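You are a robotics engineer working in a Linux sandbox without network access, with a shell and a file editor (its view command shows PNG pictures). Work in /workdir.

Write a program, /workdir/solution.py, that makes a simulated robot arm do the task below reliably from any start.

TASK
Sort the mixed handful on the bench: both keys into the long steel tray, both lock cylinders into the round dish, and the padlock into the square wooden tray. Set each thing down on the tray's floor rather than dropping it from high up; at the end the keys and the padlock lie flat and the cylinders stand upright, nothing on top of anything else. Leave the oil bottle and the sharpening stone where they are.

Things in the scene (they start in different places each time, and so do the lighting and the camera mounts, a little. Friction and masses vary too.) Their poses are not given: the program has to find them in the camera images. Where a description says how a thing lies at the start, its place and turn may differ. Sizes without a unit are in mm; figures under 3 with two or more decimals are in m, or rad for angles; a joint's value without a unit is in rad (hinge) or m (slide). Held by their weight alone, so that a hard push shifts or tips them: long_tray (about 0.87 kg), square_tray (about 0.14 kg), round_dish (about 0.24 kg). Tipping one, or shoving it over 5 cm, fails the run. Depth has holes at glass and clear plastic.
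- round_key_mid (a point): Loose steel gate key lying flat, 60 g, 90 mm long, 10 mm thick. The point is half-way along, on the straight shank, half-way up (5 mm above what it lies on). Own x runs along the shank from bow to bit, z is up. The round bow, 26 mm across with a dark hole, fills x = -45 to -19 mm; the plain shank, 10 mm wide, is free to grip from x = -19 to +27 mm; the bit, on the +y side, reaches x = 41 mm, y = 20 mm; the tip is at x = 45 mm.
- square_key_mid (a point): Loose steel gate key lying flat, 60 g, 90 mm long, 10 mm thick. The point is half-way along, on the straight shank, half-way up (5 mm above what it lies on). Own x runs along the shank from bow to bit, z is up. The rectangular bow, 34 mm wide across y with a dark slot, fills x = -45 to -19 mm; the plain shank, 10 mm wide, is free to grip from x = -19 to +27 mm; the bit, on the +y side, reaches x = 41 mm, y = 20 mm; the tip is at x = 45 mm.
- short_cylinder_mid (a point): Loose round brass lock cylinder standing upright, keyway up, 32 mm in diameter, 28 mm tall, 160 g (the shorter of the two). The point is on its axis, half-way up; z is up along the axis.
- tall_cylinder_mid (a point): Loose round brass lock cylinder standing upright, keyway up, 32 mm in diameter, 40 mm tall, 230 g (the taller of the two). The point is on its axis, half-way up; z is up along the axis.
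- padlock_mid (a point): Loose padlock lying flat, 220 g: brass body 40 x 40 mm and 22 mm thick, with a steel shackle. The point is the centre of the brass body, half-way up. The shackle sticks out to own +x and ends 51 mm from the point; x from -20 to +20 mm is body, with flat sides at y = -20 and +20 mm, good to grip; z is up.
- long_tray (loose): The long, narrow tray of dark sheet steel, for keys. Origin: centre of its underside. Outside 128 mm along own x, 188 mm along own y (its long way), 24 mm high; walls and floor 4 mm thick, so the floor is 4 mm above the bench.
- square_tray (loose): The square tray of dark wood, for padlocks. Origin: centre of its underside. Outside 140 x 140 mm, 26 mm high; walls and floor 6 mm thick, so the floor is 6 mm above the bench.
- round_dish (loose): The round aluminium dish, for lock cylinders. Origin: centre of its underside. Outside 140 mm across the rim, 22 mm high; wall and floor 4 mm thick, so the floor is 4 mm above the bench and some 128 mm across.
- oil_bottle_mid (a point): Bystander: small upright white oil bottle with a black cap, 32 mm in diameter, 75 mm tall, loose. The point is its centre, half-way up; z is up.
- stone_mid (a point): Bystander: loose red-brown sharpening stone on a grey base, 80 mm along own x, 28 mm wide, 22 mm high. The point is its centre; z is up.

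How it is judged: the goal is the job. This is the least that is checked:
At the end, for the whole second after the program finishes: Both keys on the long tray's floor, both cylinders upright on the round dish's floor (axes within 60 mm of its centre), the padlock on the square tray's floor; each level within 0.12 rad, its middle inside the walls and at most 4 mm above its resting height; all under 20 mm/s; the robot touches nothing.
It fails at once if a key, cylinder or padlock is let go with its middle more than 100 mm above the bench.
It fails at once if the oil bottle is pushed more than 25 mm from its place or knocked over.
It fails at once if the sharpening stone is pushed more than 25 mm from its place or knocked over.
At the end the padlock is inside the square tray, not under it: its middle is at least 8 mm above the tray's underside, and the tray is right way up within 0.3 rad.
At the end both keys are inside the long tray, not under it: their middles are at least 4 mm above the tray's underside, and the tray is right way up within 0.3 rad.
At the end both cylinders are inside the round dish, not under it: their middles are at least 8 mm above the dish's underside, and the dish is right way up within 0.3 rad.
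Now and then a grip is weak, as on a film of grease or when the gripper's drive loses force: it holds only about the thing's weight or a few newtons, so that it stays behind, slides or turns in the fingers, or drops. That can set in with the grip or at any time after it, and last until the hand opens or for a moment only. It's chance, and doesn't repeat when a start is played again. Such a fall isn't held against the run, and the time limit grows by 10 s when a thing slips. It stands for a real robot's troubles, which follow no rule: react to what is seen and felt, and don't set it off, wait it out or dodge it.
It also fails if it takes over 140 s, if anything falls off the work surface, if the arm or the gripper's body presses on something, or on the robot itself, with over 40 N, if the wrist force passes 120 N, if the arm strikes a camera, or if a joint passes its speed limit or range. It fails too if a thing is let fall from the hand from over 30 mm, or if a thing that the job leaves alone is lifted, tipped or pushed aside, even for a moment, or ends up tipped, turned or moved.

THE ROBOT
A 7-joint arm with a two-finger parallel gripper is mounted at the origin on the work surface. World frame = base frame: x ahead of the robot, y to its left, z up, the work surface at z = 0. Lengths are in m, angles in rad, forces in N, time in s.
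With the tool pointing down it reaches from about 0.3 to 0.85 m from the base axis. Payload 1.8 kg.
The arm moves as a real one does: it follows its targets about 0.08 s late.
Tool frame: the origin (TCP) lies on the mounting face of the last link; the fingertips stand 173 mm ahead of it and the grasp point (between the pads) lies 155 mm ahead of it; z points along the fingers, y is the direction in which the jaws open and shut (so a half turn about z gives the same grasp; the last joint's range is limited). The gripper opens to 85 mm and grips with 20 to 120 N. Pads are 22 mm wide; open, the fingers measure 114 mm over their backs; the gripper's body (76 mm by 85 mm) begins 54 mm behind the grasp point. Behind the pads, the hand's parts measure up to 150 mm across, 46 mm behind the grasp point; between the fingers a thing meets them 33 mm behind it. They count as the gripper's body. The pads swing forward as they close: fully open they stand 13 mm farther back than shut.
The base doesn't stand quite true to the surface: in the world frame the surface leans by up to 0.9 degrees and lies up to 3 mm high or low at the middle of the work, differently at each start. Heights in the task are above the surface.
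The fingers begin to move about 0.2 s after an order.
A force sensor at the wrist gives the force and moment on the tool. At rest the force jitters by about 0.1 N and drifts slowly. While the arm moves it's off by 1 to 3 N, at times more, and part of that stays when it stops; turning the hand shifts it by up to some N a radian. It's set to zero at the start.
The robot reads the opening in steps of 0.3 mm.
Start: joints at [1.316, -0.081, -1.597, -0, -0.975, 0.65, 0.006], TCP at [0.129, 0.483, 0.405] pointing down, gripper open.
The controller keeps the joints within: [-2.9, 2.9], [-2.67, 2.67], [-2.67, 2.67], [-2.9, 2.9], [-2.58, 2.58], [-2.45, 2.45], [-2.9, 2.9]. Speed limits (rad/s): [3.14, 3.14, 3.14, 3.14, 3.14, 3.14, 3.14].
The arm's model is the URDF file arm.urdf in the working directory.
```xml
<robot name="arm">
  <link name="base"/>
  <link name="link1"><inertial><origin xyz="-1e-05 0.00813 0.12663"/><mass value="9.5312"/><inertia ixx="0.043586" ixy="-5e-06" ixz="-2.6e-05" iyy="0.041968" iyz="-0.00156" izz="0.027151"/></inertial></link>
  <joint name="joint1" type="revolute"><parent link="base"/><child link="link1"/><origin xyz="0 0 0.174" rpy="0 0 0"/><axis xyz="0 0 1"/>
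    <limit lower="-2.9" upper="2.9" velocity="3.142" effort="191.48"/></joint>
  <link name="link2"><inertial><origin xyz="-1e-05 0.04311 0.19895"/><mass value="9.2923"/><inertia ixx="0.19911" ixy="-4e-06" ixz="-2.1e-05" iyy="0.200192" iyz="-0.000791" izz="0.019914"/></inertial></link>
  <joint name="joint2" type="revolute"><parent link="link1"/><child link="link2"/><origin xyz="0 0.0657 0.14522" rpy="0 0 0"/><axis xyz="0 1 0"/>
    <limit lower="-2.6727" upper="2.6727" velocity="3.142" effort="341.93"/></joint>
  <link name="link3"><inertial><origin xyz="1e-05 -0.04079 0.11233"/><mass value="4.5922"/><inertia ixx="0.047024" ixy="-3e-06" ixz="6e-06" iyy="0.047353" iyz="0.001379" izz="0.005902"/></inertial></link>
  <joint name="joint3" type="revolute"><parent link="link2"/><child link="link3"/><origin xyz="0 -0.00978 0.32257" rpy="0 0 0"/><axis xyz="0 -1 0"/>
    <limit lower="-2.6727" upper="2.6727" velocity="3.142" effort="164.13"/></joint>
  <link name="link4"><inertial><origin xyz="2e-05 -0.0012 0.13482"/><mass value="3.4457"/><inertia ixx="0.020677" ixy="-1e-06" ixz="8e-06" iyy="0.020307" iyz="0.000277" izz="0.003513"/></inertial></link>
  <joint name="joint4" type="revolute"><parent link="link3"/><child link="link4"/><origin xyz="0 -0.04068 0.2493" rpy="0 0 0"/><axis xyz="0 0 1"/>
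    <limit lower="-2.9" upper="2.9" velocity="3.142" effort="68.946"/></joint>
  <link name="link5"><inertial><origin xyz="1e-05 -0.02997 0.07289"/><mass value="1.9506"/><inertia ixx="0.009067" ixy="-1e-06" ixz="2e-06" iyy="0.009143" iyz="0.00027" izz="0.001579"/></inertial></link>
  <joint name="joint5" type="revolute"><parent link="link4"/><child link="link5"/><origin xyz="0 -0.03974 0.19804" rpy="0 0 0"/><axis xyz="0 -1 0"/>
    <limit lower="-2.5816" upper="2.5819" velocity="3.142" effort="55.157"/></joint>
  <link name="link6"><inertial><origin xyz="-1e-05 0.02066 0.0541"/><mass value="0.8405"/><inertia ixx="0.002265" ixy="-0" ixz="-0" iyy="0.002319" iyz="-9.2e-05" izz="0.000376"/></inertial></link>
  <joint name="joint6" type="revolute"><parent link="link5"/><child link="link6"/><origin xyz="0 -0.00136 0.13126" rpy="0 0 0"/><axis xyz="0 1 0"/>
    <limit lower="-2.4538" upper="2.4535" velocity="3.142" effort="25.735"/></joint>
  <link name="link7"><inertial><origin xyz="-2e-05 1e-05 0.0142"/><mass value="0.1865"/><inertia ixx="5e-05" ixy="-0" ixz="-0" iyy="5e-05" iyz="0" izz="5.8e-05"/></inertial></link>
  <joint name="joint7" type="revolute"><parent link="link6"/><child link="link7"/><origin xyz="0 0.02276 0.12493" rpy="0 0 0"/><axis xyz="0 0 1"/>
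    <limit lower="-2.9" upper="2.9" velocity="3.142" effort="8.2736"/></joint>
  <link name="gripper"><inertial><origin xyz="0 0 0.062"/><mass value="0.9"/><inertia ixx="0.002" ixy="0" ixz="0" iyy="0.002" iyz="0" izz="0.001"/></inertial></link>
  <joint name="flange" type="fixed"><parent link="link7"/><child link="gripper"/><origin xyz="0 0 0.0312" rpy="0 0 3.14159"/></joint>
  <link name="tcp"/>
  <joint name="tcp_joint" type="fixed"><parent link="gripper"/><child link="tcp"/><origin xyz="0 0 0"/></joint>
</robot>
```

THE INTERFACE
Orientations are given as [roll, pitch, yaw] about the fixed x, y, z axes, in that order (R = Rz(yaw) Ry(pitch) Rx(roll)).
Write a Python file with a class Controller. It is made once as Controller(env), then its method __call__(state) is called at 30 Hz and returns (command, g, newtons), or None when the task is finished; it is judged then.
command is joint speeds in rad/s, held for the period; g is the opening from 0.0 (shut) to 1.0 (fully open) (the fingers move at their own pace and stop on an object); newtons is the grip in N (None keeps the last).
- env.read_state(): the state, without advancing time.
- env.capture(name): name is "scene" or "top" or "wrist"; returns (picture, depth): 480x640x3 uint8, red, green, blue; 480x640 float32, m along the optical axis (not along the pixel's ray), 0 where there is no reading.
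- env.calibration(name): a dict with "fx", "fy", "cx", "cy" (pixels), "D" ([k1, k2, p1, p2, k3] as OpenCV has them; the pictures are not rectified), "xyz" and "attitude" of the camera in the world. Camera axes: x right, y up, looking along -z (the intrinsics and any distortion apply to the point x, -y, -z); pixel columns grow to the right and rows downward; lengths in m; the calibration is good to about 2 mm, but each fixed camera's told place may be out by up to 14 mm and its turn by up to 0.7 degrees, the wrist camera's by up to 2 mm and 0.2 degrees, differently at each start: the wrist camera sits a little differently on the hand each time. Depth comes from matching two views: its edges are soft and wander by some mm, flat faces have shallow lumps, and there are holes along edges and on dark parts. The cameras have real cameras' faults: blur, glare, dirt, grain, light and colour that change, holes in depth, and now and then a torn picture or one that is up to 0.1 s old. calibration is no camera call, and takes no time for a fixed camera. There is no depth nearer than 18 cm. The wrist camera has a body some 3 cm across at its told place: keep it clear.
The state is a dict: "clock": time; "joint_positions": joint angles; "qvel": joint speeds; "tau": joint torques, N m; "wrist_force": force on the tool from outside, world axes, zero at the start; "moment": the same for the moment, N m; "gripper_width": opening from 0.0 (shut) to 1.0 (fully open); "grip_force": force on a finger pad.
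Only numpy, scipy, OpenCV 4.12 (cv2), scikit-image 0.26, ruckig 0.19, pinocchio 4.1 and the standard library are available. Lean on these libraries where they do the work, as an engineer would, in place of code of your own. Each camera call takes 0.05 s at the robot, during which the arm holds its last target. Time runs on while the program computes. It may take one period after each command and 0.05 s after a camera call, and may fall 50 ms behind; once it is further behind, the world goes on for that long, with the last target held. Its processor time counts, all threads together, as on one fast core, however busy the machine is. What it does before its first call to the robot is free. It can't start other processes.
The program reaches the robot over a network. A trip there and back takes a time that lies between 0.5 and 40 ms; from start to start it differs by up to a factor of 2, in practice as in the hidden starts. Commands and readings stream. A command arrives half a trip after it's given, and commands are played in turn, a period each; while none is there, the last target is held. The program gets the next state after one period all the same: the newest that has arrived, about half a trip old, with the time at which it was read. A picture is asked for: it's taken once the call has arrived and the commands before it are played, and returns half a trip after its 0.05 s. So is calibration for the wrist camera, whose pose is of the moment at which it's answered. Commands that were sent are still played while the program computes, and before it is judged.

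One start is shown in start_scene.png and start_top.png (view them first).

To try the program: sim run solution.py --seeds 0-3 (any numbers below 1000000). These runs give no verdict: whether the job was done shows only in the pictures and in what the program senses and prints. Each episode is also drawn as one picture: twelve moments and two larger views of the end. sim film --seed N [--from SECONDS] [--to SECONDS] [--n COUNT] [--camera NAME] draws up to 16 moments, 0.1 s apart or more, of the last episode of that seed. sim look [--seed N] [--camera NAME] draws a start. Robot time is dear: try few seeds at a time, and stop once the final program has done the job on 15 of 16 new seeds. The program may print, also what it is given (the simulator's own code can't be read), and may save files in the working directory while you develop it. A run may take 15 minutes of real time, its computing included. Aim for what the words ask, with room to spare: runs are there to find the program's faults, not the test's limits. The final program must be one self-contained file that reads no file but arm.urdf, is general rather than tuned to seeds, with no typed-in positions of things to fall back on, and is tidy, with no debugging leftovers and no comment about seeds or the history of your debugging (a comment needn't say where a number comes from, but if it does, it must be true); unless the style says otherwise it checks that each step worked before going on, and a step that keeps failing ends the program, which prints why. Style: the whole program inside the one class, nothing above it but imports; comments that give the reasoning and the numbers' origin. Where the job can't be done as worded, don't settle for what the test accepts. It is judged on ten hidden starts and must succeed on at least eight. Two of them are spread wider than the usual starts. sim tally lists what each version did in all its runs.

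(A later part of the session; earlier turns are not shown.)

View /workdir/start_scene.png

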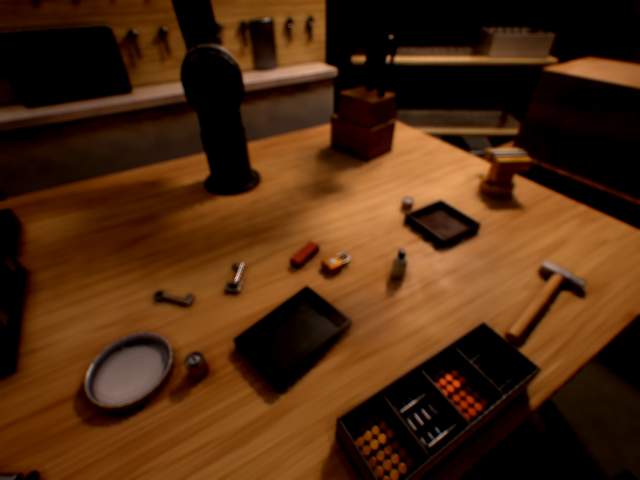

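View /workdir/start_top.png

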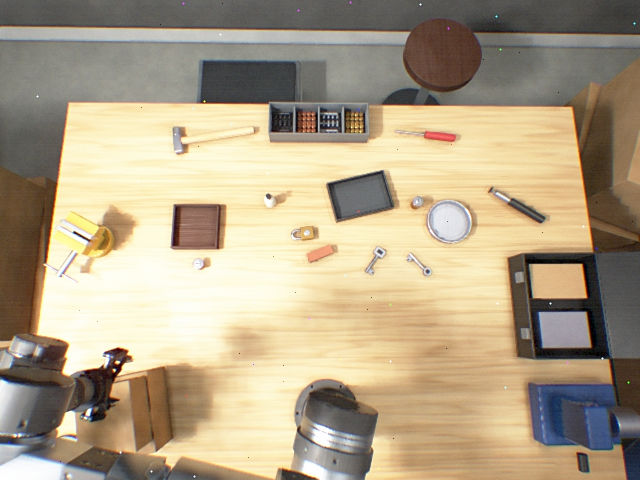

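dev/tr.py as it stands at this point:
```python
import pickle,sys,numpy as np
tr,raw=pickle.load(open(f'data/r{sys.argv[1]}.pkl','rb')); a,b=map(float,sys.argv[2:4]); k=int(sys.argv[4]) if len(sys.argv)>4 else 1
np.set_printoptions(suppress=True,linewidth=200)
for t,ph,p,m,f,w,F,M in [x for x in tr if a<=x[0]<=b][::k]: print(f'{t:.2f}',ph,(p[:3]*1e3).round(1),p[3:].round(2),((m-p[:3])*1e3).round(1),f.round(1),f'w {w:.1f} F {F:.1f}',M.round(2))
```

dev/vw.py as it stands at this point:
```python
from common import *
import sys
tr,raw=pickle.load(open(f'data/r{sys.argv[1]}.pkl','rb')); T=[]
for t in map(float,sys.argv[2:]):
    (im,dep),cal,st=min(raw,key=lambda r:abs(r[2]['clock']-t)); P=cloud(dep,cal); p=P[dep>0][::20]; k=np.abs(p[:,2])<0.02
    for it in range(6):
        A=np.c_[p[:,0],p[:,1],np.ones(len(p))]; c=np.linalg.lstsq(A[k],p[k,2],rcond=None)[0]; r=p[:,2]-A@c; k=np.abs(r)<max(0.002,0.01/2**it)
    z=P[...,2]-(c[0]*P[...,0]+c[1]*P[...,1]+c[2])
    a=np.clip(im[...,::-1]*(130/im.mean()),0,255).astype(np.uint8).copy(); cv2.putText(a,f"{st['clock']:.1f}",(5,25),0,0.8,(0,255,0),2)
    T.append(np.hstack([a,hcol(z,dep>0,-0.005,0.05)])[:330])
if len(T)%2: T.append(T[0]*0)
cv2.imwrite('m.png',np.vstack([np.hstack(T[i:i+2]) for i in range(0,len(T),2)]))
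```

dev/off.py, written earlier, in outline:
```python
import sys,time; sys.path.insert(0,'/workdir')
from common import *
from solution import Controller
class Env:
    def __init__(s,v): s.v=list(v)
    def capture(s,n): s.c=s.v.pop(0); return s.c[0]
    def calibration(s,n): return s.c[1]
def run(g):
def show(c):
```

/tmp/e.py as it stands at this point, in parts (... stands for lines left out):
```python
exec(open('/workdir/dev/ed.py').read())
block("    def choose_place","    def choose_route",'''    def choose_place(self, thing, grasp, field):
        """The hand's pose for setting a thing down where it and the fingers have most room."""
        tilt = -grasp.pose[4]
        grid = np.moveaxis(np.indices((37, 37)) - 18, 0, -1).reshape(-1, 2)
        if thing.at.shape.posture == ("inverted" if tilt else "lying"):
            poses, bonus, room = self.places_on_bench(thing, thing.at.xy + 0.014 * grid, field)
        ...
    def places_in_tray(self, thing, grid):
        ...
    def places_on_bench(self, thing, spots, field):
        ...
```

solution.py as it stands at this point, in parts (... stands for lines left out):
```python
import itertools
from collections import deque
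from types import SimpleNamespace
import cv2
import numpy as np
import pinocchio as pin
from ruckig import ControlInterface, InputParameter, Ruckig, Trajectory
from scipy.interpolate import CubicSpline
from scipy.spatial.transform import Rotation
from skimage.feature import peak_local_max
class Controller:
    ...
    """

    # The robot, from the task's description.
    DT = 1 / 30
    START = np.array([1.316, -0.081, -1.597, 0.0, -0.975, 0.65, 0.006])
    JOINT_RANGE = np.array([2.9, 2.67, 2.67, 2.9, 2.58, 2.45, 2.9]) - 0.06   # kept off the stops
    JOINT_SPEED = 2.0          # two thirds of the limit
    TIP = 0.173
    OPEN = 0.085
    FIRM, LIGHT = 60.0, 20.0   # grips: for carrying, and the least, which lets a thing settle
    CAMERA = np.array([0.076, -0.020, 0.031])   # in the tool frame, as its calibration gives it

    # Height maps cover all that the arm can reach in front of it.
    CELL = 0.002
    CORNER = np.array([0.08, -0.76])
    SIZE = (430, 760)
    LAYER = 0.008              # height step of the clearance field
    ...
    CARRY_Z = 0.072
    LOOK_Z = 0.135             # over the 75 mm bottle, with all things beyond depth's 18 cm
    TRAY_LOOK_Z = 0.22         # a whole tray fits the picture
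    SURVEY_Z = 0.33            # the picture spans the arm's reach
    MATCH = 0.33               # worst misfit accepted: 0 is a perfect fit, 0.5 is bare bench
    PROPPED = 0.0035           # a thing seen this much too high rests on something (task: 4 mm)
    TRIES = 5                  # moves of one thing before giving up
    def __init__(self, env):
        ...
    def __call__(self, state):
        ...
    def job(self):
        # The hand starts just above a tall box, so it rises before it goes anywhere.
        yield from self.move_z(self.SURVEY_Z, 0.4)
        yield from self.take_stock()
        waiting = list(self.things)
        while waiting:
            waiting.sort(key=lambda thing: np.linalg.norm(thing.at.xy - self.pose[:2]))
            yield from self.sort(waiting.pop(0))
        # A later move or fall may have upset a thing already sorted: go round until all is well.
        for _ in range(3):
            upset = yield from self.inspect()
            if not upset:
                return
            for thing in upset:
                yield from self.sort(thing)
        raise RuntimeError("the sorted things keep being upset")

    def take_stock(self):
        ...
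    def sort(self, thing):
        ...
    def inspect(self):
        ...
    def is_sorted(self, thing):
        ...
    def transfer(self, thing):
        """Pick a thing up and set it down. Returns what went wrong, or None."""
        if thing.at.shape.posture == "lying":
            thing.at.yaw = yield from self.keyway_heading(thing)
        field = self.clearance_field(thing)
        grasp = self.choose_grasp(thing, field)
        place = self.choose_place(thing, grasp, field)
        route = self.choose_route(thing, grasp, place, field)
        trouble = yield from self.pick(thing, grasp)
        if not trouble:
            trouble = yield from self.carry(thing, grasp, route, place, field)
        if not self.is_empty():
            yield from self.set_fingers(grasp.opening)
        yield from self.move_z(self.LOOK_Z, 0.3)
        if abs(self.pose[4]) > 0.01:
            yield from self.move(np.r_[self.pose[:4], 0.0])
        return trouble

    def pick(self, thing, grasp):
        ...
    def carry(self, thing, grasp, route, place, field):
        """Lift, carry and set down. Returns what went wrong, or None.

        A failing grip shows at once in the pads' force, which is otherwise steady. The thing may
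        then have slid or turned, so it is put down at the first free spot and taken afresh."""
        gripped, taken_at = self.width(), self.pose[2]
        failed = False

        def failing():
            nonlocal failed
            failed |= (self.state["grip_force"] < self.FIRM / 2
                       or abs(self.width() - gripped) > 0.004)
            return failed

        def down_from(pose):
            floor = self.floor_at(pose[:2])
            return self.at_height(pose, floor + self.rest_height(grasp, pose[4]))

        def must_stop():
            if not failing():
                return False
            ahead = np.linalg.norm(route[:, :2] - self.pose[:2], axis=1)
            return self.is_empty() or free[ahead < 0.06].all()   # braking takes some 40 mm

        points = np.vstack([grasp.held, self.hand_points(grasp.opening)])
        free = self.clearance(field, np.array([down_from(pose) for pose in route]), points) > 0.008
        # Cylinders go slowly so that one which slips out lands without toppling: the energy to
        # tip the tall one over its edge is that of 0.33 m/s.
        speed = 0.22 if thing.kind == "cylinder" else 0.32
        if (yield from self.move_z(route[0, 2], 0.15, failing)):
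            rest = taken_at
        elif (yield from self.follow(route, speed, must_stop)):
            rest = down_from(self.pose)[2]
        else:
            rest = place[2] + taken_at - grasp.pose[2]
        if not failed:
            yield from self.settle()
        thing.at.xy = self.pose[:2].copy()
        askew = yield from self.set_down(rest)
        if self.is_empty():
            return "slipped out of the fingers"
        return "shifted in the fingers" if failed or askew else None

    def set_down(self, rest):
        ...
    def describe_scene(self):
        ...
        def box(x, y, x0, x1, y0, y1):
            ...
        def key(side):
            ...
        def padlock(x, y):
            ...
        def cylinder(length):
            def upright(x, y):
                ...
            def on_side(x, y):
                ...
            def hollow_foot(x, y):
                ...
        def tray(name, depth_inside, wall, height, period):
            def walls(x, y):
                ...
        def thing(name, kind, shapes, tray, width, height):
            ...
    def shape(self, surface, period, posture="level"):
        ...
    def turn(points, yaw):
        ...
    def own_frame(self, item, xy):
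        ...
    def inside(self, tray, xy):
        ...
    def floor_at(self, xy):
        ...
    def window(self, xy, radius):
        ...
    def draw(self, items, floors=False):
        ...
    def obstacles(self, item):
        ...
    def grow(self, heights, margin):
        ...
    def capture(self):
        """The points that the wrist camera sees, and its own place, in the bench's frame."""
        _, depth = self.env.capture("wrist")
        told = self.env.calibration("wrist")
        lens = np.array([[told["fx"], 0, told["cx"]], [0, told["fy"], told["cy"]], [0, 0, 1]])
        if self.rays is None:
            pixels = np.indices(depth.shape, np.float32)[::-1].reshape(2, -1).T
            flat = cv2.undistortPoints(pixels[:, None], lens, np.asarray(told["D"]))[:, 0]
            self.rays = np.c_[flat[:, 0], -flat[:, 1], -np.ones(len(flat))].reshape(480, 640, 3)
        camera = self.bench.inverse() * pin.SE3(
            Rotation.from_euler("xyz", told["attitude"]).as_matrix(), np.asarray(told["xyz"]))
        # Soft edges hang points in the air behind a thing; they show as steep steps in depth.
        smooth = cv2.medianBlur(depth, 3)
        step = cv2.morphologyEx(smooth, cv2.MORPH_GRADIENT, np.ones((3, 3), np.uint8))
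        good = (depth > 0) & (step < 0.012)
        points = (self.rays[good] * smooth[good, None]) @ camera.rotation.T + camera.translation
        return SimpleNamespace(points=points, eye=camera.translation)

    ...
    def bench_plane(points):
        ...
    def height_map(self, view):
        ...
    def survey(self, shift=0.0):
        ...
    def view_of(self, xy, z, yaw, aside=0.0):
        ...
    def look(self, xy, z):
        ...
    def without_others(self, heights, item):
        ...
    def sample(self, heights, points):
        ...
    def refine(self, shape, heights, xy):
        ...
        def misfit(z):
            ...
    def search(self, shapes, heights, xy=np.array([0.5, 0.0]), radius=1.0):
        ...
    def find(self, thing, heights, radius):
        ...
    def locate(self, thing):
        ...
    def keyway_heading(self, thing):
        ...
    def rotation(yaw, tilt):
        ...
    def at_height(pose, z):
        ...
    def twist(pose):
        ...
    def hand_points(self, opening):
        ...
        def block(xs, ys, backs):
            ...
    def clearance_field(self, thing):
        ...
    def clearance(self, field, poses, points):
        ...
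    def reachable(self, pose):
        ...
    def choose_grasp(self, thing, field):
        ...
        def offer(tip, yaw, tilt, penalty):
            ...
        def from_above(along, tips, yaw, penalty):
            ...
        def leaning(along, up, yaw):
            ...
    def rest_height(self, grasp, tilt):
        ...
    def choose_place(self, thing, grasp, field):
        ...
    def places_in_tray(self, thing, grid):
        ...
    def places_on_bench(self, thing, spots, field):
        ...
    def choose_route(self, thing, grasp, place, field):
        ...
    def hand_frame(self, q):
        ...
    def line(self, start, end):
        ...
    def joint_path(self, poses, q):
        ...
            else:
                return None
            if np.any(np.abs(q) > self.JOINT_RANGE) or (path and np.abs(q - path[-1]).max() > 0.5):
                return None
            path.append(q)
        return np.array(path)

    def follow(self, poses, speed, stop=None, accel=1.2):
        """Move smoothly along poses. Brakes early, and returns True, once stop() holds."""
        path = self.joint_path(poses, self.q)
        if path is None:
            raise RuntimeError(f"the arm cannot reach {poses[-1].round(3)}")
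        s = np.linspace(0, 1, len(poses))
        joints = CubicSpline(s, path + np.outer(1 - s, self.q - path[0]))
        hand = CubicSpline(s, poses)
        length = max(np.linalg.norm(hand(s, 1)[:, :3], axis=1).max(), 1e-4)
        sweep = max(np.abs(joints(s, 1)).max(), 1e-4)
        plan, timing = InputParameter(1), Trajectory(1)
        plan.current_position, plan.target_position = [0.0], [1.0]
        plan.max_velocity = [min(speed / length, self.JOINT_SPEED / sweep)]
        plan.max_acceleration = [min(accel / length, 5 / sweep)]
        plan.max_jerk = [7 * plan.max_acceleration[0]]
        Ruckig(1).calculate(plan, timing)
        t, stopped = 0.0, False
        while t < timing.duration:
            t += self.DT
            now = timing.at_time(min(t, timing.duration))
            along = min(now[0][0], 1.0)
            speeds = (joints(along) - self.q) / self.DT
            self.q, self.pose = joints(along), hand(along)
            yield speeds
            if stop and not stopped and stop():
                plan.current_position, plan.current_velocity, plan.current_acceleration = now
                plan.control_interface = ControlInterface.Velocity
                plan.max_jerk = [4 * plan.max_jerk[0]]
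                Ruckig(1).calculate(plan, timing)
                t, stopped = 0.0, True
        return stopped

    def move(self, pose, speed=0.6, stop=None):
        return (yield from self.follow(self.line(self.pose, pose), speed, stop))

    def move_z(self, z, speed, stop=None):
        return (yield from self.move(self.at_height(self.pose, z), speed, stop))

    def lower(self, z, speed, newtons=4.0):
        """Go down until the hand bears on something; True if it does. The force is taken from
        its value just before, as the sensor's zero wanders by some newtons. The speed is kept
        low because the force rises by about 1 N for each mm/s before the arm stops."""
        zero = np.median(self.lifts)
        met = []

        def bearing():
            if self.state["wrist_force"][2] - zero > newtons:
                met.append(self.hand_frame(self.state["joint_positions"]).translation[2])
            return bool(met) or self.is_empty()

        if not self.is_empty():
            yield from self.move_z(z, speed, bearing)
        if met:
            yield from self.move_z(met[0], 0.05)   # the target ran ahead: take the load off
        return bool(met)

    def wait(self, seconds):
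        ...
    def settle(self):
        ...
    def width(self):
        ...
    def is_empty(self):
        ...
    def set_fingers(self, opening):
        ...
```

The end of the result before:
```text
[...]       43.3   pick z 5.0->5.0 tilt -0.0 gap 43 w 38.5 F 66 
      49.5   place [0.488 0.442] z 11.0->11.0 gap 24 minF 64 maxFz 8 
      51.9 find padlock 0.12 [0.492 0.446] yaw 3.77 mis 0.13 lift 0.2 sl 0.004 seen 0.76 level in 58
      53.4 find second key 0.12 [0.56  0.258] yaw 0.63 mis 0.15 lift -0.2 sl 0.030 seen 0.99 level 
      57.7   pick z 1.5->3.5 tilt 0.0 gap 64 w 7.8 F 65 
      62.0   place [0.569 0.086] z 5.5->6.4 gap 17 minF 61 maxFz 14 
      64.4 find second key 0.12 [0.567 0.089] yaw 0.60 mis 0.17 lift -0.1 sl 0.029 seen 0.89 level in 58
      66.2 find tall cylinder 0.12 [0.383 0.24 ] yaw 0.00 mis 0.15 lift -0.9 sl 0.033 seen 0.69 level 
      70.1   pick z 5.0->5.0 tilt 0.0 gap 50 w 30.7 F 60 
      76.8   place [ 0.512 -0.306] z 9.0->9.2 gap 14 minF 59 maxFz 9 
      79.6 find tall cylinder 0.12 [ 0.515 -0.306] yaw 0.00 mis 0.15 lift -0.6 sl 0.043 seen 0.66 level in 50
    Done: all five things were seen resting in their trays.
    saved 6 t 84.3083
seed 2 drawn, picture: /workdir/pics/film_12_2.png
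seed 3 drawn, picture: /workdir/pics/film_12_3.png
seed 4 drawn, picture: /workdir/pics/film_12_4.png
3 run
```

```bash
cd /workdir; python3 dev/tr.py 8 15.2 17.6 2; echo; python3 dev/tr.py 8 80.8 84.9 2; echo;  python3 dev/tr.py 6 15.6 17 2; echo; python3 dev/tr.py 6 21.6 23.2 2; python3 dev/vw.py 6 11.7 24.8 64.4 84.3
```

View /workdir/m.png

```text
15.27 carry [ 479.5 -359.5    5.4] [-0.52  0.  ] [ 0.2  0.1 -0.4] [-0.1 -2.3  3. ] w 30.0 F 60.4 [-0.06 -0.03 -0.01]
15.33 carry [ 479.5 -359.5    8.3] [-0.52  0.  ] [ 0.   0.2 -3.5] [ 0.2 -2.5  2. ] w 30.7 F 30.8 [-0.15 -0.08 -0.01]
15.40 carry [ 479.5 -359.5   14.1] [-0.52  0.  ] [-0.1  0.3 -9.4] [ 0.1 -2.5  1. ] w 31.0 F 24.7 [-0.13 -0.07 -0.02]
15.47 carry [ 479.5 -359.5   16.5] [-0.52  0.  ] [ -2.9   2.4 -11.3] [-0.  -1.7 -3.4] w 31.0 F 24.3 [-0.06 -0.   -0.01]
15.53 carry [ 479.5 -359.5   16.5] [-0.52  0.  ] [-5.6  4.7 -8.2] [-1.4 -1.1 -2.8] w 31.0 F 22.6 [ 0.06  0.15 -0.01]
15.60 carry [ 479.5 -359.5   15.3] [-0.52  0.  ] [-2.5  2.4 -2.4] [-0.1 -1.4 -1.6] w 31.0 F 18.0 [-0.04  0.02 -0.01]
15.67 carry [ 479.5 -359.5   13.5] [-0.52  0.  ] [-0.6  0.9  1.6] [ 1.  -2.3 -0.9] w 29.1 F 60.9 [-0.12 -0.05 -0.01]
15.73 carry [ 479.5 -359.5   13. ] [-0.52  0.  ] [-1.1  1.3  1.6] [ 0.7 -2.1 -2.1] w 29.1 F 61.1 [-0.06 -0.05 -0.01]
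15.80 carry [ 479.5 -359.5   13.1] [-0.52  0.  ] [-1.2  1.4  1.5] [-0.7 -1.4  1.1] w 29.1 F 61.4 [ 0.06  0.14 -0.  ]
15.87 carry [ 479.5 -359.5   13.9] [-0.52  0.  ] [-0.5  0.9  0.7] [-0.1 -1.7 -1.1] w 29.1 F 61.2 [-0.01  0.04 -0.01]
15.93 carry [ 479.5 -359.5   14.6] [-0.52  0.  ] [-0.4  0.8  0. ] [-0.4 -1.7 -1. ] w 29.1 F 61.2 [ 0.    0.   -0.02]
16.00 carry [ 479.5 -359.5   14.6] [-0.52  0.  ] [-0.5  0.8  0. ] [-0.1 -1.9 -1.2] w 29.1 F 61.2 [-0.02  0.02 -0.01]
16.07 carry [ 479.5 -359.5   14.6] [-0.52  0.  ] [-0.4  0.9  0. ] [-0.3 -1.6 -1.2] w 29.1 F 61.2 [-0.01  0.02 -0.02]
16.13 carry [ 479.5 -359.5   14.6] [-0.52  0.  ] [-0.4  0.8  0.1] [ 0.  -1.8 -1. ] w 29.1 F 61.2 [-0.    0.01 -0.01]
16.20 carry [ 479.5 -359.5   14.6] [-0.52  0.  ] [-0.4  0.8  0.1] [-0.3 -1.8 -2. ] w 29.1 F 61.1 [-0.03  0.04 -0.01]
16.27 carry [ 479.5 -359.5   14.6] [-0.52  0.  ] [-0.3  0.7  0.2] [-0.2 -1.8 -2. ] w 29.1 F 61.1 [-0.05  0.02 -0.01]
16.33 carry [ 479.5 -359.5   14.2] [-0.52  0.  ] [-0.1  0.6  0.7] [-0.  -2.  -2.2] w 29.1 F 61.1 [-0.04  0.01 -0.01]
16.40 carry [ 479.5 -359.5   13.2] [-0.52  0.  ] [0.1 0.5 1.8] [-0.4 -2.1 -1.9] w 29.1 F 61.1 [-0.05  0.02 -0.01]
16.47 carry [ 479.5 -359.5   12.2] [-0.52  0.  ] [-0.   0.5  2.4] [-0.5 -1.5  0.9] w 29.1 F 61.4 [ 0.02  0.   -0.01]
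16.53 carry [ 479.5 -359.5   11.2] [-0.52  0.  ] [0.1 0.4 3.3] [-2.4 -0.4  7.8] w 29.1 F 61.9 [ 0.24  0.36 -0.01]
16.60 carry [ 479.5 -359.5   10.2] [-0.52  0.  ] [ 1.  -0.3  4.3] [-2.5 -0.1 10.7] w 29.1 F 62.3 [ 0.29  0.37 -0.01]
16.67 carry [ 479.5 -359.5    9.9] [-0.52  0.  ] [ 1.6 -0.8  4.6] [-3.4  0.  15.2] w 29.1 F 62.7 [ 0.4   0.54 -0.01]
16.73 carry [ 479.5 -359.5   10.3] [-0.52  0.  ] [ 2.2 -1.3  4.2] [-3.2  0.  16.8] w 29.1 F 62.9 [ 0.45  0.55 -0.01]
16.80 carry [ 479.5 -359.5   12.3] [-0.52  0.  ] [ 2.3 -1.3  2.1] [-3.3  0.2 16.7] w 29.1 F 62.9 [ 0.43  0.58 -0.01]
16.87 carry [ 479.5 -359.5   14.2] [-0.52  0.  ] [ 2.2 -1.3  0.3] [-3.6  0.2 15.5] w 29.1 F 62.8 [ 0.44  0.6  -0.02]
16.93 carry [ 479.5 -359.5   14.5] [-0.52  0.  ] [ 2.6 -1.6 -0. ] [-2.  -0.6 11.5] w 29.1 F 62.4 [ 0.25  0.36 -0.01]
17.00  [ 479.5 -359.5   14.5] [-0.52  0.  ] [ 2.6 -1.6  0. ] [-1.1 -1.5  9.3] w 29.1 F 62.2 [ 0.05  0.12 -0.02]
17.07  [ 479.5 -359.5   14.5] [-0.52  0.  ] [ 2.6 -1.5 -0. ] [-1.  -1.6  8.8] w 29.1 F 62.2 [ 0.02  0.08 -0.02]
17.13  [ 479.5 -359.5   14.5] [-0.52  0.  ] [ 2.6 -1.6  0. ] [-1.1 -1.7  8.7] w 29.1 F 62.2 [ 0.03  0.1  -0.01]
17.20  [ 479.5 -359.5   14.5] [-0.52  0.  ] [ 2.4 -1.4 -0.6] [ 1.  -2.5  0.4] w 32.6 F 0.0 [-0.13 -0.07 -0.02]
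17.27  [ 479.5 -359.5   14.5] [-0.52  0.  ] [ 0.1  0.5 -2.4] [-0.7 -1.5 -2. ] w 42.4 F 0.0 [ 0.    0.07 -0.01]
17.33  [ 479.5 -359.5   14.5] [-0.52  0.  ] [ 0.7 -0.1 -1.4] [-0.1 -2.3 -0.4] w 51.3 F 0.0 [-0.06  0.01 -0.01]
17.40  [ 479.5 -359.5   14.5] [-0.52  0.  ] [ 1.1 -0.3 -0.7] [-0.6 -1.8 -0.4] w 51.9 F 0.0 [-0.04  0.01 -0.01]
17.47  [ 479.5 -359.5   14.6] [-0.52  0.  ] [ 0.4  0.1 -0.8] [-0.6 -1.7 -0.9] w 51.9 F 0.0 [-0.03  0.04 -0.01]
17.53  [ 479.5 -359.5   15.9] [-0.52  0.  ] [ 0.8 -0.1 -1.4] [-0.3 -2.1 -0.7] w 51.9 F 0.0 [-0.04  0.02 -0.01]
17.60  [ 479.5 -359.5   21. ] [-0.52  0.  ] [ 0.8 -0.1 -5.8] [ 0.2 -1.9 -0.5] w 51.9 F 0.0 [-0.06 -0.01 -0.01]

80.81 carry [ 641.5 -190.     5.1] [-0.  0.] [-0.1  0.1 -0.1] [ 0.4 -1.6  0.9] w 38.2 F 65.6 [ 0.08 -0.01 -0.01]
80.88 carry [ 641.5 -190.     6.4] [-0.  0.] [-0.1  0.1 -1.4] [ 0.1 -1.8  1.6] w 38.2 F 65.8 [-0.03  0.01 -0.02]
80.94 carry [ 641.5 -190.    11.4] [-0.  0.] [-0.1  0.1 -6.4] [ 0.5 -1.6  2.3] w 38.2 F 65.8 [ 0.01  0.02 -0.02]
81.01 carry [ 641.5 -190.    20. ] [-0.  0.] [ -0.4   0.2 -15. ] [ 2.6 -2.3 -2.3] w 38.2 F 65.3 [-0.12 -0.27 -0.02]
81.08 carry [ 641.5 -190.    30. ] [-0.  0.] [ -6.7   2.1 -23.6] [-1.7 -1.3 -3.5] w 38.2 F 65.2 [-0.01  0.14 -0.01]
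81.14 carry [ 641.5 -190.    40. ] [-0.  0.] [ -9.1   3.1 -26. ] [-2.3 -0.7 -4.7] w 38.2 F 65.2 [ 0.01  0.15 -0.01]
81.21 carry [ 641.5 -190.    50. ] [-0.  0.] [ -4.6   1.9 -21.5] [-0.3 -1.4 -2.7] w 38.2 F 65.2 [-0.04  0.   -0.01]
81.28 carry [ 641.5 -190.    59.7] [-0.  0.] [ -0.    0.7 -16.3] [ 1.  -1.8 -1.6] w 38.2 F 65.2 [-0.06 -0.09 -0.01]
81.34 carry [ 641.5 -190.    67.5] [-0.  0.] [  0.8   0.6 -12.7] [ 0.6 -1.3 -2.2] w 38.2 F 65.2 [-0.04 -0.03 -0.01]
81.41 carry [ 641.5 -190.    71.3] [-0.  0.] [-0.3  1.  -7.8] [-1.1 -1.2 -2.5] w 38.2 F 65.2 [-0.03  0.06 -0.01]
81.47 carry [ 641.5 -190.    72. ] [-0.  0.] [ 0.2  1.  -1.7] [-0.3 -0.7 -1.7] w 38.2 F 65.2 [-0.03  0.03 -0.01]
81.54 carry [ 641.5 -190.    72. ] [0. 0.] [1.2 0.8 1.6] [ 0.9 -1.6 -1.4] w 38.2 F 65.2 [-0.04 -0.03 -0.  ]
81.61 carry [ 641.4 -191.    72. ] [0. 0.] [0.2 2.  0.8] [ 0.8 -1.5 -3. ] w 38.2 F 65.2 [-0.05 -0.03 -0.01]
81.67 carry [ 640.9 -194.4   72. ] [0.02 0.  ] [-1.   6.  -0.4] [-0.5 -1.2 -3.7] w 38.2 F 65.2 [-0.01  0.09 -0.01]
81.74 carry [ 639.9 -201.5   72. ] [0.05 0.  ] [ 1.3 12.3  0.8] [ 1.2 -0.6 -2.8] w 38.2 F 65.2 [ 0.04 -0.07 -0.  ]
81.81 carry [ 638.4 -212.2   72. ] [0.1 0. ] [ 2.5 19.2  1.8] [-0.1  0.4 -2.8] w 38.2 F 65.2 [ 0.11  0.01 -0.01]
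81.88 carry [ 636.5 -226.5   72. ] [0.17 0.  ] [ 3.6 25.1  2.1] [ 0.  -0.6 -4. ] w 38.2 F 65.2 [ 0.05 -0.01 -0.02]
81.94 carry [ 634.1 -243.8   72. ] [0.25 0.  ] [ 3.9 30.6  2. ] [-1.1 -0.5 -2.6] w 38.2 F 65.2 [ 0.08  0.02 -0.01]
82.01 carry [ 631.5 -262.2   72. ] [0.33 0.  ] [ 4.  33.6  1.8] [ 0.9  0.8 -2.7] w 38.2 F 65.2 [ 0.05  0.01 -0.01]
82.08 carry [ 629.  -280.2   72. ] [0.42 0.  ] [ 4.1 33.3  1.7] [ 0.  -0.6 -2.1] w 38.2 F 65.2 [-0.01  0.01 -0.01]
82.14 carry [ 626.9 -296.    72. ] [0.49 0.  ] [ 3.7 30.   1.6] [ 0.  -1.3 -0.8] w 38.2 F 65.2 [-0.07  0.01 -0.01]
82.21 carry [ 625.2 -308.3   72. ] [0.55 0.  ] [ 2.7 24.3  1.4] [ 0.7 -2.6 -1.4] w 39.2 F 27.4 [-0.1   0.02 -0.  ]
82.28 carry [ 624.  -316.9   72. ] [0.59 0.  ] [ 1.7 17.7  1.2] [-0.2 -2.1 -1.6] w 39.2 F 21.1 [-0.13  0.02 -0.01]
82.34 carry [ 623.3 -321.9   72. ] [0.61 0.  ] [ 0.5 11.3  0.8] [ 0.4 -1.4 -2.3] w 37.9 F 65.9 [-0.11  0.01 -0.02]
82.41 carry [ 623.  -323.8   72. ] [0.62 0.  ] [-0.5  5.7  0.6] [ 0.2 -1.8 -2.4] w 37.9 F 65.9 [-0.13  0.04 -0.01]
82.47 carry [ 623. -324.   72.] [0.62 0.  ] [-0.9  2.1  0.6] [ 0.4 -1.6 -1.9] w 37.9 F 65.9 [-0.12  0.01 -0.  ]
82.54 carry [ 623.  -324.    71.6] [0.62 0.  ] [-0.8  1.2  1.2] [-0.1 -1.3 -2.7] w 37.9 F 65.9 [-0.07  0.02 -0.01]
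82.61 carry [ 623.  -324.    69.3] [0.62 0.  ] [-0.3  1.4  3.5] [ 0.1 -0.6 -2.3] w 37.9 F 66.0 [-0.01  0.01 -0.01]
82.67 carry [ 623.  -324.    66.3] [0.62 0.  ] [0.5 1.  6.2] [-0.5 -1.  -2.2] w 37.9 F 66.0 [-0.01  0.03 -0.  ]
82.74 carry [ 623.  -324.    63.3] [0.62 0.  ] [ 1.8 -0.1  7.8] [ 0.  -1.2 -2.1] w 37.9 F 66.0 [-0.05  0.01 -0.  ]
82.81 carry [ 623.  -324.    60.3] [0.62 0.  ] [ 3.  -0.6  8.6] [-0.1 -0.7 -2.1] w 37.9 F 66.0 [-0.02 -0.01 -0.01]
82.88 carry [ 623.  -324.    57.3] [0.62 0.  ] [ 3.2 -0.8  8.6] [ 0.9 -1.2 -1.7] w 37.9 F 66.0 [-0.04 -0.02 -0.01]
82.94 carry [ 623.  -324.    54.3] [0.62 0.  ] [ 2.1 -0.6  7.3] [ 0.3 -0.9 -2.3] w 37.9 F 66.0 [-0.03  0.01  0.  ]
83.01 carry [ 623.  -324.    51.3] [0.62 0.  ] [ 0.8 -0.   6. ] [ 0.1 -0.2 -2.9] w 37.9 F 66.0 [-0.01  0.04 -0.  ]
83.08 carry [ 623.  -324.    48.3] [0.62 0.  ] [0.3 0.1 5.3] [-0.  -0.6 -3.2] w 37.9 F 66.0 [-0.02  0.02 -0.01]
83.14 carry [ 623.  -324.    45.3] [0.62 0.  ] [0.2 0.1 5.1] [ 0.5 -0.5 -2.2] w 37.9 F 66.0 [-0.03  0.01 -0.01]
83.21 carry [ 623.  -324.    42.3] [0.62 0.  ] [ 0.3 -0.   5.2] [ 0.4 -0.8 -2.5] w 37.9 F 66.0 [-0.03  0.   -0.01]
83.28 carry [ 623.  -324.    39.3] [0.62 0.  ] [0.2 0.  5.2] [ 0.2 -0.5 -2.7] w 37.9 F 66.0 [-0.03  0.   -0.01]
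83.34 carry [ 623.  -324.    36.3] [0.62 0.  ] [0.1 0.  5. ] [ 0.3 -0.7 -2.6] w 37.9 F 66.0 [-0.02  0.01 -0.01]
83.41 carry [ 623.  -324.    33.3] [0.62 0.  ] [-0.1  0.1  4.9] [ 0.6 -1.1 -2.6] w 37.9 F 66.0 [-0.02  0.01 -0.01]
83.47 carry [ 623.  -324.    30.3] [0.62 0.  ] [-0.2  0.1  4.9] [ 0.5 -1.2 -2.7] w 37.9 F 66.0 [-0.03  0.02 -0.01]
83.54 carry [ 623.  -324.    27.3] [0.62 0.  ] [-0.2  0.1  4.9] [ 0.3 -0.9 -2.5] w 37.9 F 66.0 [-0.03  0.02 -0.01]
83.61 carry [ 623.  -324.    24.3] [0.62 0.  ] [-0.2  0.   4.9] [ 0.  -0.5 -2.9] w 37.9 F 66.0 [-0.02  0.01 -0.01]
83.67 carry [ 623.  -324.    21.3] [0.62 0.  ] [-0.2 -0.   4.8] [ 0.  -1.  -2.6] w 37.9 F 66.0 [-0.03  0.01 -0.01]
83.74 carry [ 623.  -324.    19.3] [0.62 0.  ] [-0.2 -0.   3.8] [ 0.5 -0.5 -2.2] w 37.9 F 66.0 [-0.02  0.   -0.  ]
83.81 carry [ 623. -324.   19.] [0.62 0.  ] [-0.4 -0.   1.2] [ 0.1 -1.5 -2.7] w 37.9 F 66.0 [-0.03 -0.   -0.01]
83.88 carry [ 623.  -324.    18.6] [0.62 0.  ] [-1.1  0.4 -0.5] [-0.  -0.6 -2.9] w 37.9 F 66.0 [-0.03  0.01 -0.01]
83.94 carry [ 623.  -324.    17.6] [0.62 0.  ] [-1.3  0.5  0.3] [-0.3 -0.5 -2.9] w 37.9 F 66.0 [-0.    0.06  0.  ]
84.01 carry [ 623.  -324.    16.6] [0.62 0.  ] [ 0.  -0.2  2.1] [ 0.6 -1.1 -1.9] w 37.9 F 66.0 [-0.05 -0.03 -0.01]
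84.08 carry [ 623.  -324.    15.6] [0.62 0.  ] [ 0.5 -0.4  2.8] [ 0.7 -1.  -2.4] w 37.9 F 66.0 [-0.04 -0.02 -0.  ]
84.14 carry [ 623.  -324.    14.8] [0.62 0.  ] [ 0.3 -0.4  2.6] [-0.2  0.3  3.4] w 37.9 F 66.7 [ 0.17  0.22 -0.  ]
84.21 carry [ 623.  -324.    14.9] [0.62 0.  ] [ 0.7 -0.6  2.6] [-1.   0.3  5.6] w 37.9 F 66.9 [ 0.19  0.41 -0.01]
84.28 carry [ 623.  -324.    15.9] [0.62 0.  ] [ 0.6 -0.6  1.4] [-1.4  0.3  7.9] w 37.9 F 67.1 [ 0.23  0.49 -0.  ]
84.34 carry [ 623.  -324.    17.3] [0.62 0.  ] [ 0.6 -0.6  0.1] [-1.3  0.1  7.3] w 37.9 F 67.1 [ 0.23  0.45 -0.  ]
84.41 carry [ 623.  -324.    17.4] [0.62 0.  ] [ 0.7 -0.6 -0. ] [-1.7  0.3  7.5] w 37.9 F 67.1 [ 0.21  0.45 -0.  ]
84.47  [ 623.  -324.    17.4] [0.62 0.  ] [ 0.6 -0.6 -0. ] [-1.2  0.5  7.3] w 37.9 F 67.1 [0.22 0.44 0.  ]
84.54  [ 623.  -324.    17.4] [0.62 0.  ] [ 0.6 -0.6 -0. ] [-1.2  0.2  7.8] w 37.9 F 67.1 [0.21 0.46 0.  ]
84.61  [ 623.  -324.    17.4] [0.62 0.  ] [ 0.6 -0.6 -0. ] [-1.5  0.3  7.8] w 37.9 F 67.1 [ 0.21  0.45 -0.  ]
84.67  [ 623.  -324.    17.4] [0.62 0.  ] [ 1.1 -0.8 -0.6] [ 1.6 -1.1 -0.1] w 41.5 F 0.0 [-0.07 -0.09 -0.  ]
84.74  [ 623.  -324.    17.4] [0.62 0.  ] [-0.6  0.1 -2. ] [-0.7 -0.4 -1.1] w 50.9 F 0.0 [ 0.01  0.07 -0.01]
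84.81  [ 623.  -324.    17.4] [0.62 0.  ] [ 0.1 -0.4 -1.1] [ 0.5 -0.9  0.4] w 59.4 F 0.0 [-0.04 -0.01 -0.01]
84.88  [ 623.  -324.    17.4] [0.62 0.  ] [ 0.4 -0.4 -0.8] [ 0.6 -0.9  0.4] w 60.1 F 0.0 [-0.04 -0.03  0.  ]

15.61 pick [ 314.  -342.5    0.5] [0.61 0.  ] [0.1 0.5 1.3] [-0.8  2.8  7.9] w 30.0 F 4.2 [0.24 0.07 0.  ]
15.68 pick [ 314.  -342.5    0.6] [0.61 0.  ] [ 0.4 -0.   1.2] [-0.7  3.3  6.7] w 30.0 F 2.9 [ 0.5   0.1  -0.01]
15.74 pick [ 314.  -342.5    1.4] [0.61 0.  ] [ 0.4 -0.   0.4] [-1.   3.9  7.8] w 30.0 F 3.7 [ 0.45  0.13 -0.01]
15.81 pick [ 314.  -342.5    1.8] [0.61 0.  ] [ 0.4 -0.  -0. ] [-1.1  3.8  8.7] w 30.0 F 4.1 [ 0.44  0.12 -0.01]
15.88 pick [ 314.  -342.5    1.9] [0.61 0.  ] [ 0.4 -0.  -0.1] [-1.   3.8  9.1] w 30.0 F 4.4 [ 0.45  0.13 -0.01]
15.94 pick [ 314.  -342.5    2.9] [0.61 0.  ] [ 0.4 -0.  -1. ] [-1.   3.6  9.5] w 30.0 F 4.5 [ 0.44  0.12 -0.01]
16.01 pick [ 314.  -342.5    3.8] [0.61 0.  ] [ 0.4 -0.  -2. ] [-1.   3.7  9.3] w 30.0 F 4.5 [ 0.45  0.13 -0.02]
16.07 pick [ 314.  -342.5    3.8] [0.61 0.  ] [ 0.4 -0.  -2. ] [-0.8  3.5  8.9] w 30.0 F 4.3 [ 0.39  0.09 -0.01]
16.14 pick [ 314.  -342.5    3.8] [0.61 0.  ] [ 0.4 -0.  -2. ] [-0.6  2.9  8.5] w 30.0 F 4.2 [ 0.29 -0.02 -0.01]
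16.21 pick [ 314.  -342.5    3.8] [0.61 0.  ] [ 0.4 -0.  -2. ] [-0.5  2.9  8.5] w 30.0 F 4.2 [ 0.29 -0.03 -0.  ]
16.27 pick [ 314.  -342.5    3.8] [0.61 0.  ] [ 0.4 -0.  -2. ] [-0.3  3.1  8.3] w 30.0 F 4.1 [ 0.28 -0.03 -0.01]
16.34 pick [ 314.  -342.5    3.8] [0.61 0.  ] [ 0.5 -0.4 -1.5] [-1.4  3.  15.8] w 21.9 F 8.0 [ 0.33  0.19 -0.01]
16.41 pick [ 314.  -342.5    3.8] [0.61 0.  ] [ 0.8 -0.6 -1.3] [-0.9  2.8 14.6] w 12.1 F 7.0 [ 0.44  0.29 -0.01]
16.48 pick [ 314.  -342.5    3.8] [0.61 0.  ] [ 0.8 -0.7 -1.1] [-1.4  3.1 14.2] w 7.8 F 66.5 [ 0.28  0.2  -0.01]
16.54 pick [ 314.  -342.5    3.8] [0.61 0.  ] [ 0.8 -0.6 -1.1] [-1.3  3.3 17.9] w 7.8 F 67.7 [ 0.36  0.25 -0.01]
16.61 carry [ 314.  -342.5    4.2] [0.61 0.  ] [ 0.8 -0.7 -1.5] [-1.2  3.5 18.2] w 7.8 F 67.7 [ 0.39  0.24 -0.01]
16.68 carry [ 314.  -342.5    7.1] [0.61 0.  ] [ 0.8 -0.7 -4.4] [-1.2  3.1 18.1] w 7.8 F 67.7 [ 0.37  0.23 -0.01]
16.74 carry [ 314.  -342.5   14.2] [0.61 0.  ] [  0.8  -0.6 -11.4] [1.5 0.4 7.6] w 7.8 F 65.0 [-0.25 -0.29 -0.  ]
16.81 carry [ 314.  -342.5   23.8] [0.61 0.  ] [ -3.4   3.8 -20.5] [-2.   3.2 -1.3] w 7.8 F 61.4 [ 0.15  0.11 -0.01]
16.88 carry [ 314.  -342.5   33.8] [0.61 0.  ] [ -6.5   7.  -24.9] [-2.   3.8 -2.6] w 7.8 F 61.4 [ 0.18  0.12 -0.01]
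16.94 carry [ 314.  -342.5   43.8] [0.61 0.  ] [ -4.    4.1 -22.8] [0.1 2.3 0.1] w 7.8 F 61.4 [ 0.02 -0.03 -0.01]

21.61 carry [551.4   5.9  11. ] [-0.21  0.  ] [-0.5  0.3  1.8] [ 0.3  3.6 -0.7] w 7.8 F 61.4 [ 0.12 -0.01 -0.04]
21.68 carry [551.4   5.9  10. ] [-0.21  0.  ] [-0.7  0.3  1.6] [ 0.6  3.8 -0.4] w 7.8 F 61.4 [ 0.11 -0.02 -0.03]
21.74 carry [551.4   5.9   9. ] [-0.21  0.  ] [-0.6  0.4  1.6] [ 0.5  3.9 -0.5] w 7.8 F 61.4 [ 0.11 -0.03 -0.04]
21.81 carry [551.4   5.9   8. ] [-0.21  0.  ] [-0.5  0.3  1.6] [ 0.5  3.6 -0.2] w 7.8 F 61.4 [ 0.12 -0.01 -0.04]
21.88 carry [551.4   5.9   7. ] [-0.21  0.  ] [-0.4  0.4  1.6] [ 0.5  3.6 -0.7] w 7.8 F 61.4 [ 0.11 -0.02 -0.03]
21.94 carry [551.4   5.9   6. ] [-0.21  0.  ] [-0.3  0.3  1.6] [ 0.5  3.6 -0.3] w 7.8 F 61.4 [ 0.11 -0.02 -0.04]
22.01 carry [551.4   5.9   5. ] [-0.21  0.  ] [-0.4  0.3  1.6] [ 1.   4.1 -0.1] w 7.8 F 61.4 [ 0.12 -0.02 -0.04]
22.07 carry [551.4   5.9   4.1] [-0.21  0.  ] [0.  0.3 2.3] [-0.9  3.3  8.6] w 7.8 F 65.6 [ 0.1   0.39 -0.02]
22.14 carry [551.4   5.9   4.2] [-0.21  0.  ] [0.  0.3 2.2] [-3.1  3.7 13.3] w 7.8 F 66.8 [ 0.15  0.84 -0.03]
22.21 carry [551.4   5.9   5.2] [-0.21  0.  ] [0.3 0.3 1.2] [-3.1  3.8 13.6] w 7.8 F 67.0 [0.16 0.86 0.02]
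22.27 carry [551.4   5.9   6.4] [-0.21  0.  ] [0.5 0.3 0.1] [-2.8  3.7 13. ] w 7.8 F 66.8 [0.13 0.76 0.02]
22.34 carry [551.4   5.9   6.5] [-0.21  0.  ] [ 0.5  0.3 -0. ] [-2.6  3.6 13.1] w 7.8 F 66.8 [0.13 0.76 0.01]
22.41  [551.4   5.9   6.5] [-0.21  0.  ] [ 0.5  0.3 -0. ] [-2.8  4.  13.1] w 7.8 F 66.7 [0.13 0.76 0.01]
22.48  [551.4   5.9   6.5] [-0.21  0.  ] [ 0.4  0.3 -0. ] [-2.6  3.7 13. ] w 7.8 F 66.7 [0.12 0.76 0.01]
22.54  [551.4   5.9   6.5] [-0.21  0.  ] [ 0.5  0.3 -0. ] [-2.6  3.9 13.1] w 7.8 F 66.7 [0.13 0.76 0.02]
22.61  [551.4   5.9   6.5] [-0.21  0.  ] [ 0.5  0.  -0.3] [-1.6  0.5 19.8] w 11.4 F 11.0 [-0.74  0.52 -0.03]
22.68  [551.4   5.9   6.5] [-0.21  0.  ] [ 1.3 -0.9 -0.3] [ 0.4 -5.6  4.1] w 21.2 F 2.0 [-1.01  0.05 -0.03]
22.74  [551.4   5.9   6.5] [-0.21  0.  ] [ 0.9  0.6 -0.8] [-0.5  6.6  1.2] w 29.4 F 0.0 [ 0.35  0.04 -0.04]
22.81  [551.4   5.9   6.5] [-0.21  0.  ] [ 1.   0.4 -0.8] [0.3 4.  0.6] w 30.0 F 0.0 [ 0.13 -0.03 -0.04]
22.88  [551.4   5.9   6.5] [-0.21  0.  ] [ 1.   0.3 -0.9] [0.9 3.3 0.3] w 30.0 F 0.0 [ 0.1  -0.04 -0.04]
22.94  [551.4   5.9   7.9] [-0.21  0.  ] [ 1.   0.4 -2.3] [1.4 3.2 1.2] w 30.0 F 0.6 [ 0.09 -0.15 -0.05]
23.01  [551.4   5.9  12.9] [-0.21  0.  ] [ 0.6  0.4 -7.4] [2.4 3.7 3.5] w 30.0 F 2.0 [ 0.12 -0.3  -0.05]
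23.07  [551.4   5.9  23.2] [-0.21  0.  ] [ -3.    0.3 -17.5] [ 0.5  3.5 -0.8] w 30.0 F 0.0 [ 0.11 -0.05 -0.04]
23.14  [551.4   5.9  38.6] [-0.21  0.  ] [ -8.7   0.2 -29.8] [-0.4  3.8 -2.6] w 30.0 F 0.0 [ 0.11  0.05 -0.04]
```

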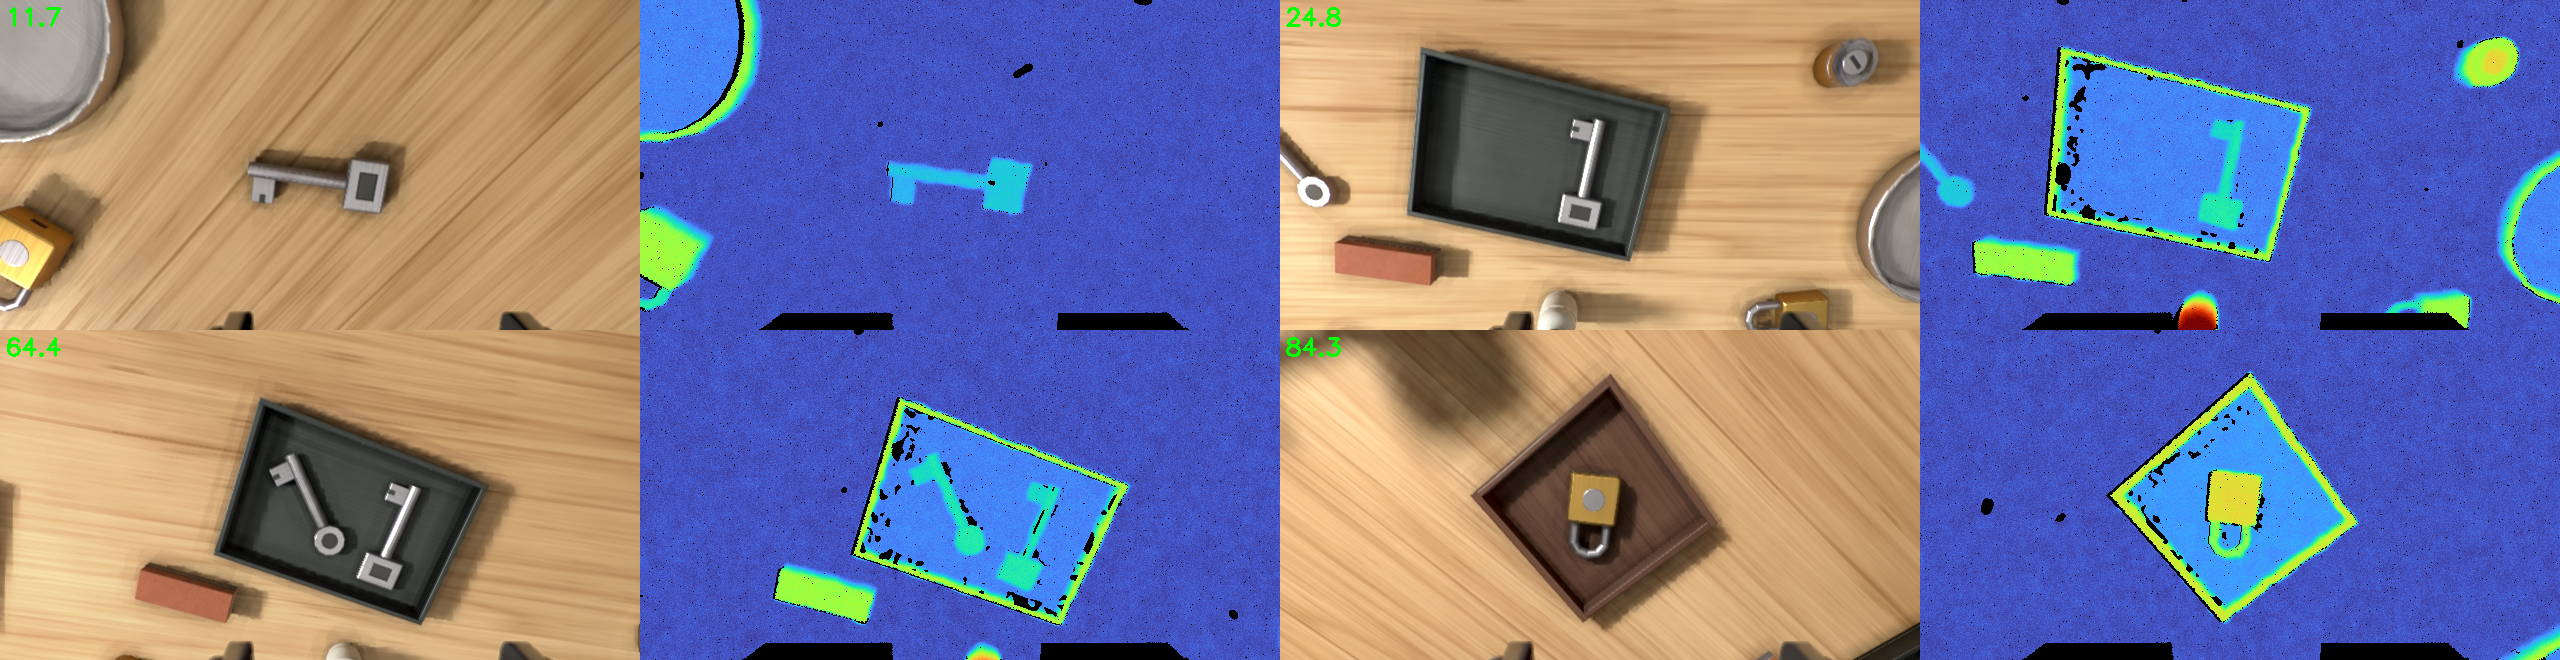

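```bash
cd /workdir; cat > /tmp/e.py <<'E'
exec(open('/workdir/dev/ed.py').read())
rep("    def follow(self, poses, speed, stop=None, accel=1.2):","    def follow(self, poses, speed, stop=None, accel=ACCEL):")
rep("    TIP = 0.173\n","    ACCEL = 1.2\n    TIP = 0.173\n")
rep('''                plan.max_jerk = [4 * plan.max_jerk[0]]
''','''                plan.max_acceleration = [min(self.ACCEL / length, 5 / sweep)]
                plan.max_jerk = [28 * plan.max_acceleration[0]]
''')
rep('''    def lower(self''','''    def rise(self, z, stop=None):
        """Go up from between things. The joints' friction lets go unevenly on turning back, and
        a brisk start was seen to throw the hand 9 mm sideways; so the start is gentle."""
        poses = self.line(self.pose, self.at_height(self.pose, z))
        return (yield from self.follow(poses, 0.3, stop, accel=0.3))

    def lower(self''')
rep("        yield from self.move_z(self.LOOK_Z, 0.3)\n","        yield from self.rise(self.LOOK_Z)\n")
rep("self.move_z(route[0, 2], 0.15, failing)","self.rise(route[0, 2], failing)")
rep("for pose in route]), points) > 0.008","for pose in route]), points) > 0.015")
rep('''        _, depth = self.env.capture("wrist")
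''','''        for _ in range(3):
            _, depth = self.env.capture("wrist")
            if np.mean(depth > 0) > 0.2:
                break
''')
save()
E
python3 /tmp/e.py
cat > dev/wide.py <<'E'
from off import *
from types import SimpleNamespace as NS
rng=np.random.default_rng(0)
tr,raw=pickle.load(open('data/r6.pkl','rb'))
c=Controller(Env(raw)); run(c.take_stock()); clutter=c.fixed.copy()
X,Y=c.cells[...,0],c.cells[...,1]; clutter[(X<0.76)&(abs(Y)<0.45)]=0
free=cv2.distanceTransform(np.uint8(clutter==0),cv2.DIST_L2,5)*0.002
q0,p0=c.q.copy(),c.pose.copy(); G=[];R=[];vmax=0
def drive(g):
    global vmax
    n=0
    for v in g: vmax=max(vmax,abs(v).max()); n+=1
    return n/30
for trial in range(40):
    pts=[]
    for rad in (0.114,0.099,0.07,0.05,0.016,0.016,0.048,0.048,0.016,0.042):
        while True:
            p=rng.uniform([0.22,-0.6],[0.8,0.6]); r=np.hypot(*p)
            if 0.29<r<0.82 and c.sample(free,p[None,None])>rad+0.02 and all(np.linalg.norm(p-a)>rad+b+0.03 for a,b in pts): break
        pts.append((p,rad))
    for it,(p,_) in zip(c.trays+c.things,pts): it.at=NS(shape=it.shapes[0],xy=p,yaw=rng.uniform(0,6.28),lift=0,slope=0)
    c.fixed=clutter.copy(); c.fixed[np.hypot(X-pts[8][0][0],Y-pts[8][0][1])<0.018]=0.075; c.fixed[(abs(X-pts[9][0][0])<0.04)&(abs(Y-pts[9][0][1])<0.014)]=0.022
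    c.q,c.pose=q0.copy(),p0.copy(); c.capture=lambda:None
    for th in c.things:
        try:
            drive(c.view_of(th.at.xy,c.LOOK_Z,np.arctan2(*th.at.xy[::-1])))
            f=c.clearance_field(th); g=c.choose_grasp(th,f); p=c.choose_place(th,g,f); r=c.choose_route(th,g,p,f)
            gap=c.clearance(f,r,np.vstack([g.held,c.hand_points(0.04)])).min()
            drive(c.move(c.at_height(g.pose,c.LOOK_Z))); drive(c.move(g.pose)); drive(c.rise(c.CARRY_Z)); T=drive(c.follow(r,0.22 if th.kind=='cylinder' else 0.32)); drive(c.move(p)); drive(c.rise(c.LOOK_Z))
            G.append(g.gap); R.append(T)
            if g.gap<0.008 or gap<0.012: print(trial,th.name,'gap',g.gap,gap,'bottle',np.linalg.norm(th.at.xy-pts[8][0]).round(3))
            th.at.yaw+=p[3]-g.pose[3]; th.at.xy=p[:2]
            drive(c.view_of(th.at.xy,c.TRAY_LOOK_Z,np.arctan2(*th.at.xy[::-1])))
        except RuntimeError as e: print(trial,th.name,e,th.at.xy.round(2),np.hypot(*th.at.xy).round(2),np.hypot(*th.tray.at.xy).round(2))
print(np.percentile(G,[0,5,50]),np.percentile(R,[50,90,100]),vmax)
E
python3 dev/wide.py
```

```text
37 padlock gap 0.006000000052154064 0.042344193905591965 bottle 1.012
[0.006      0.01795907 0.08434419] [2.23333333 3.63333333 5.2       ] 1.9999999915038924
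```

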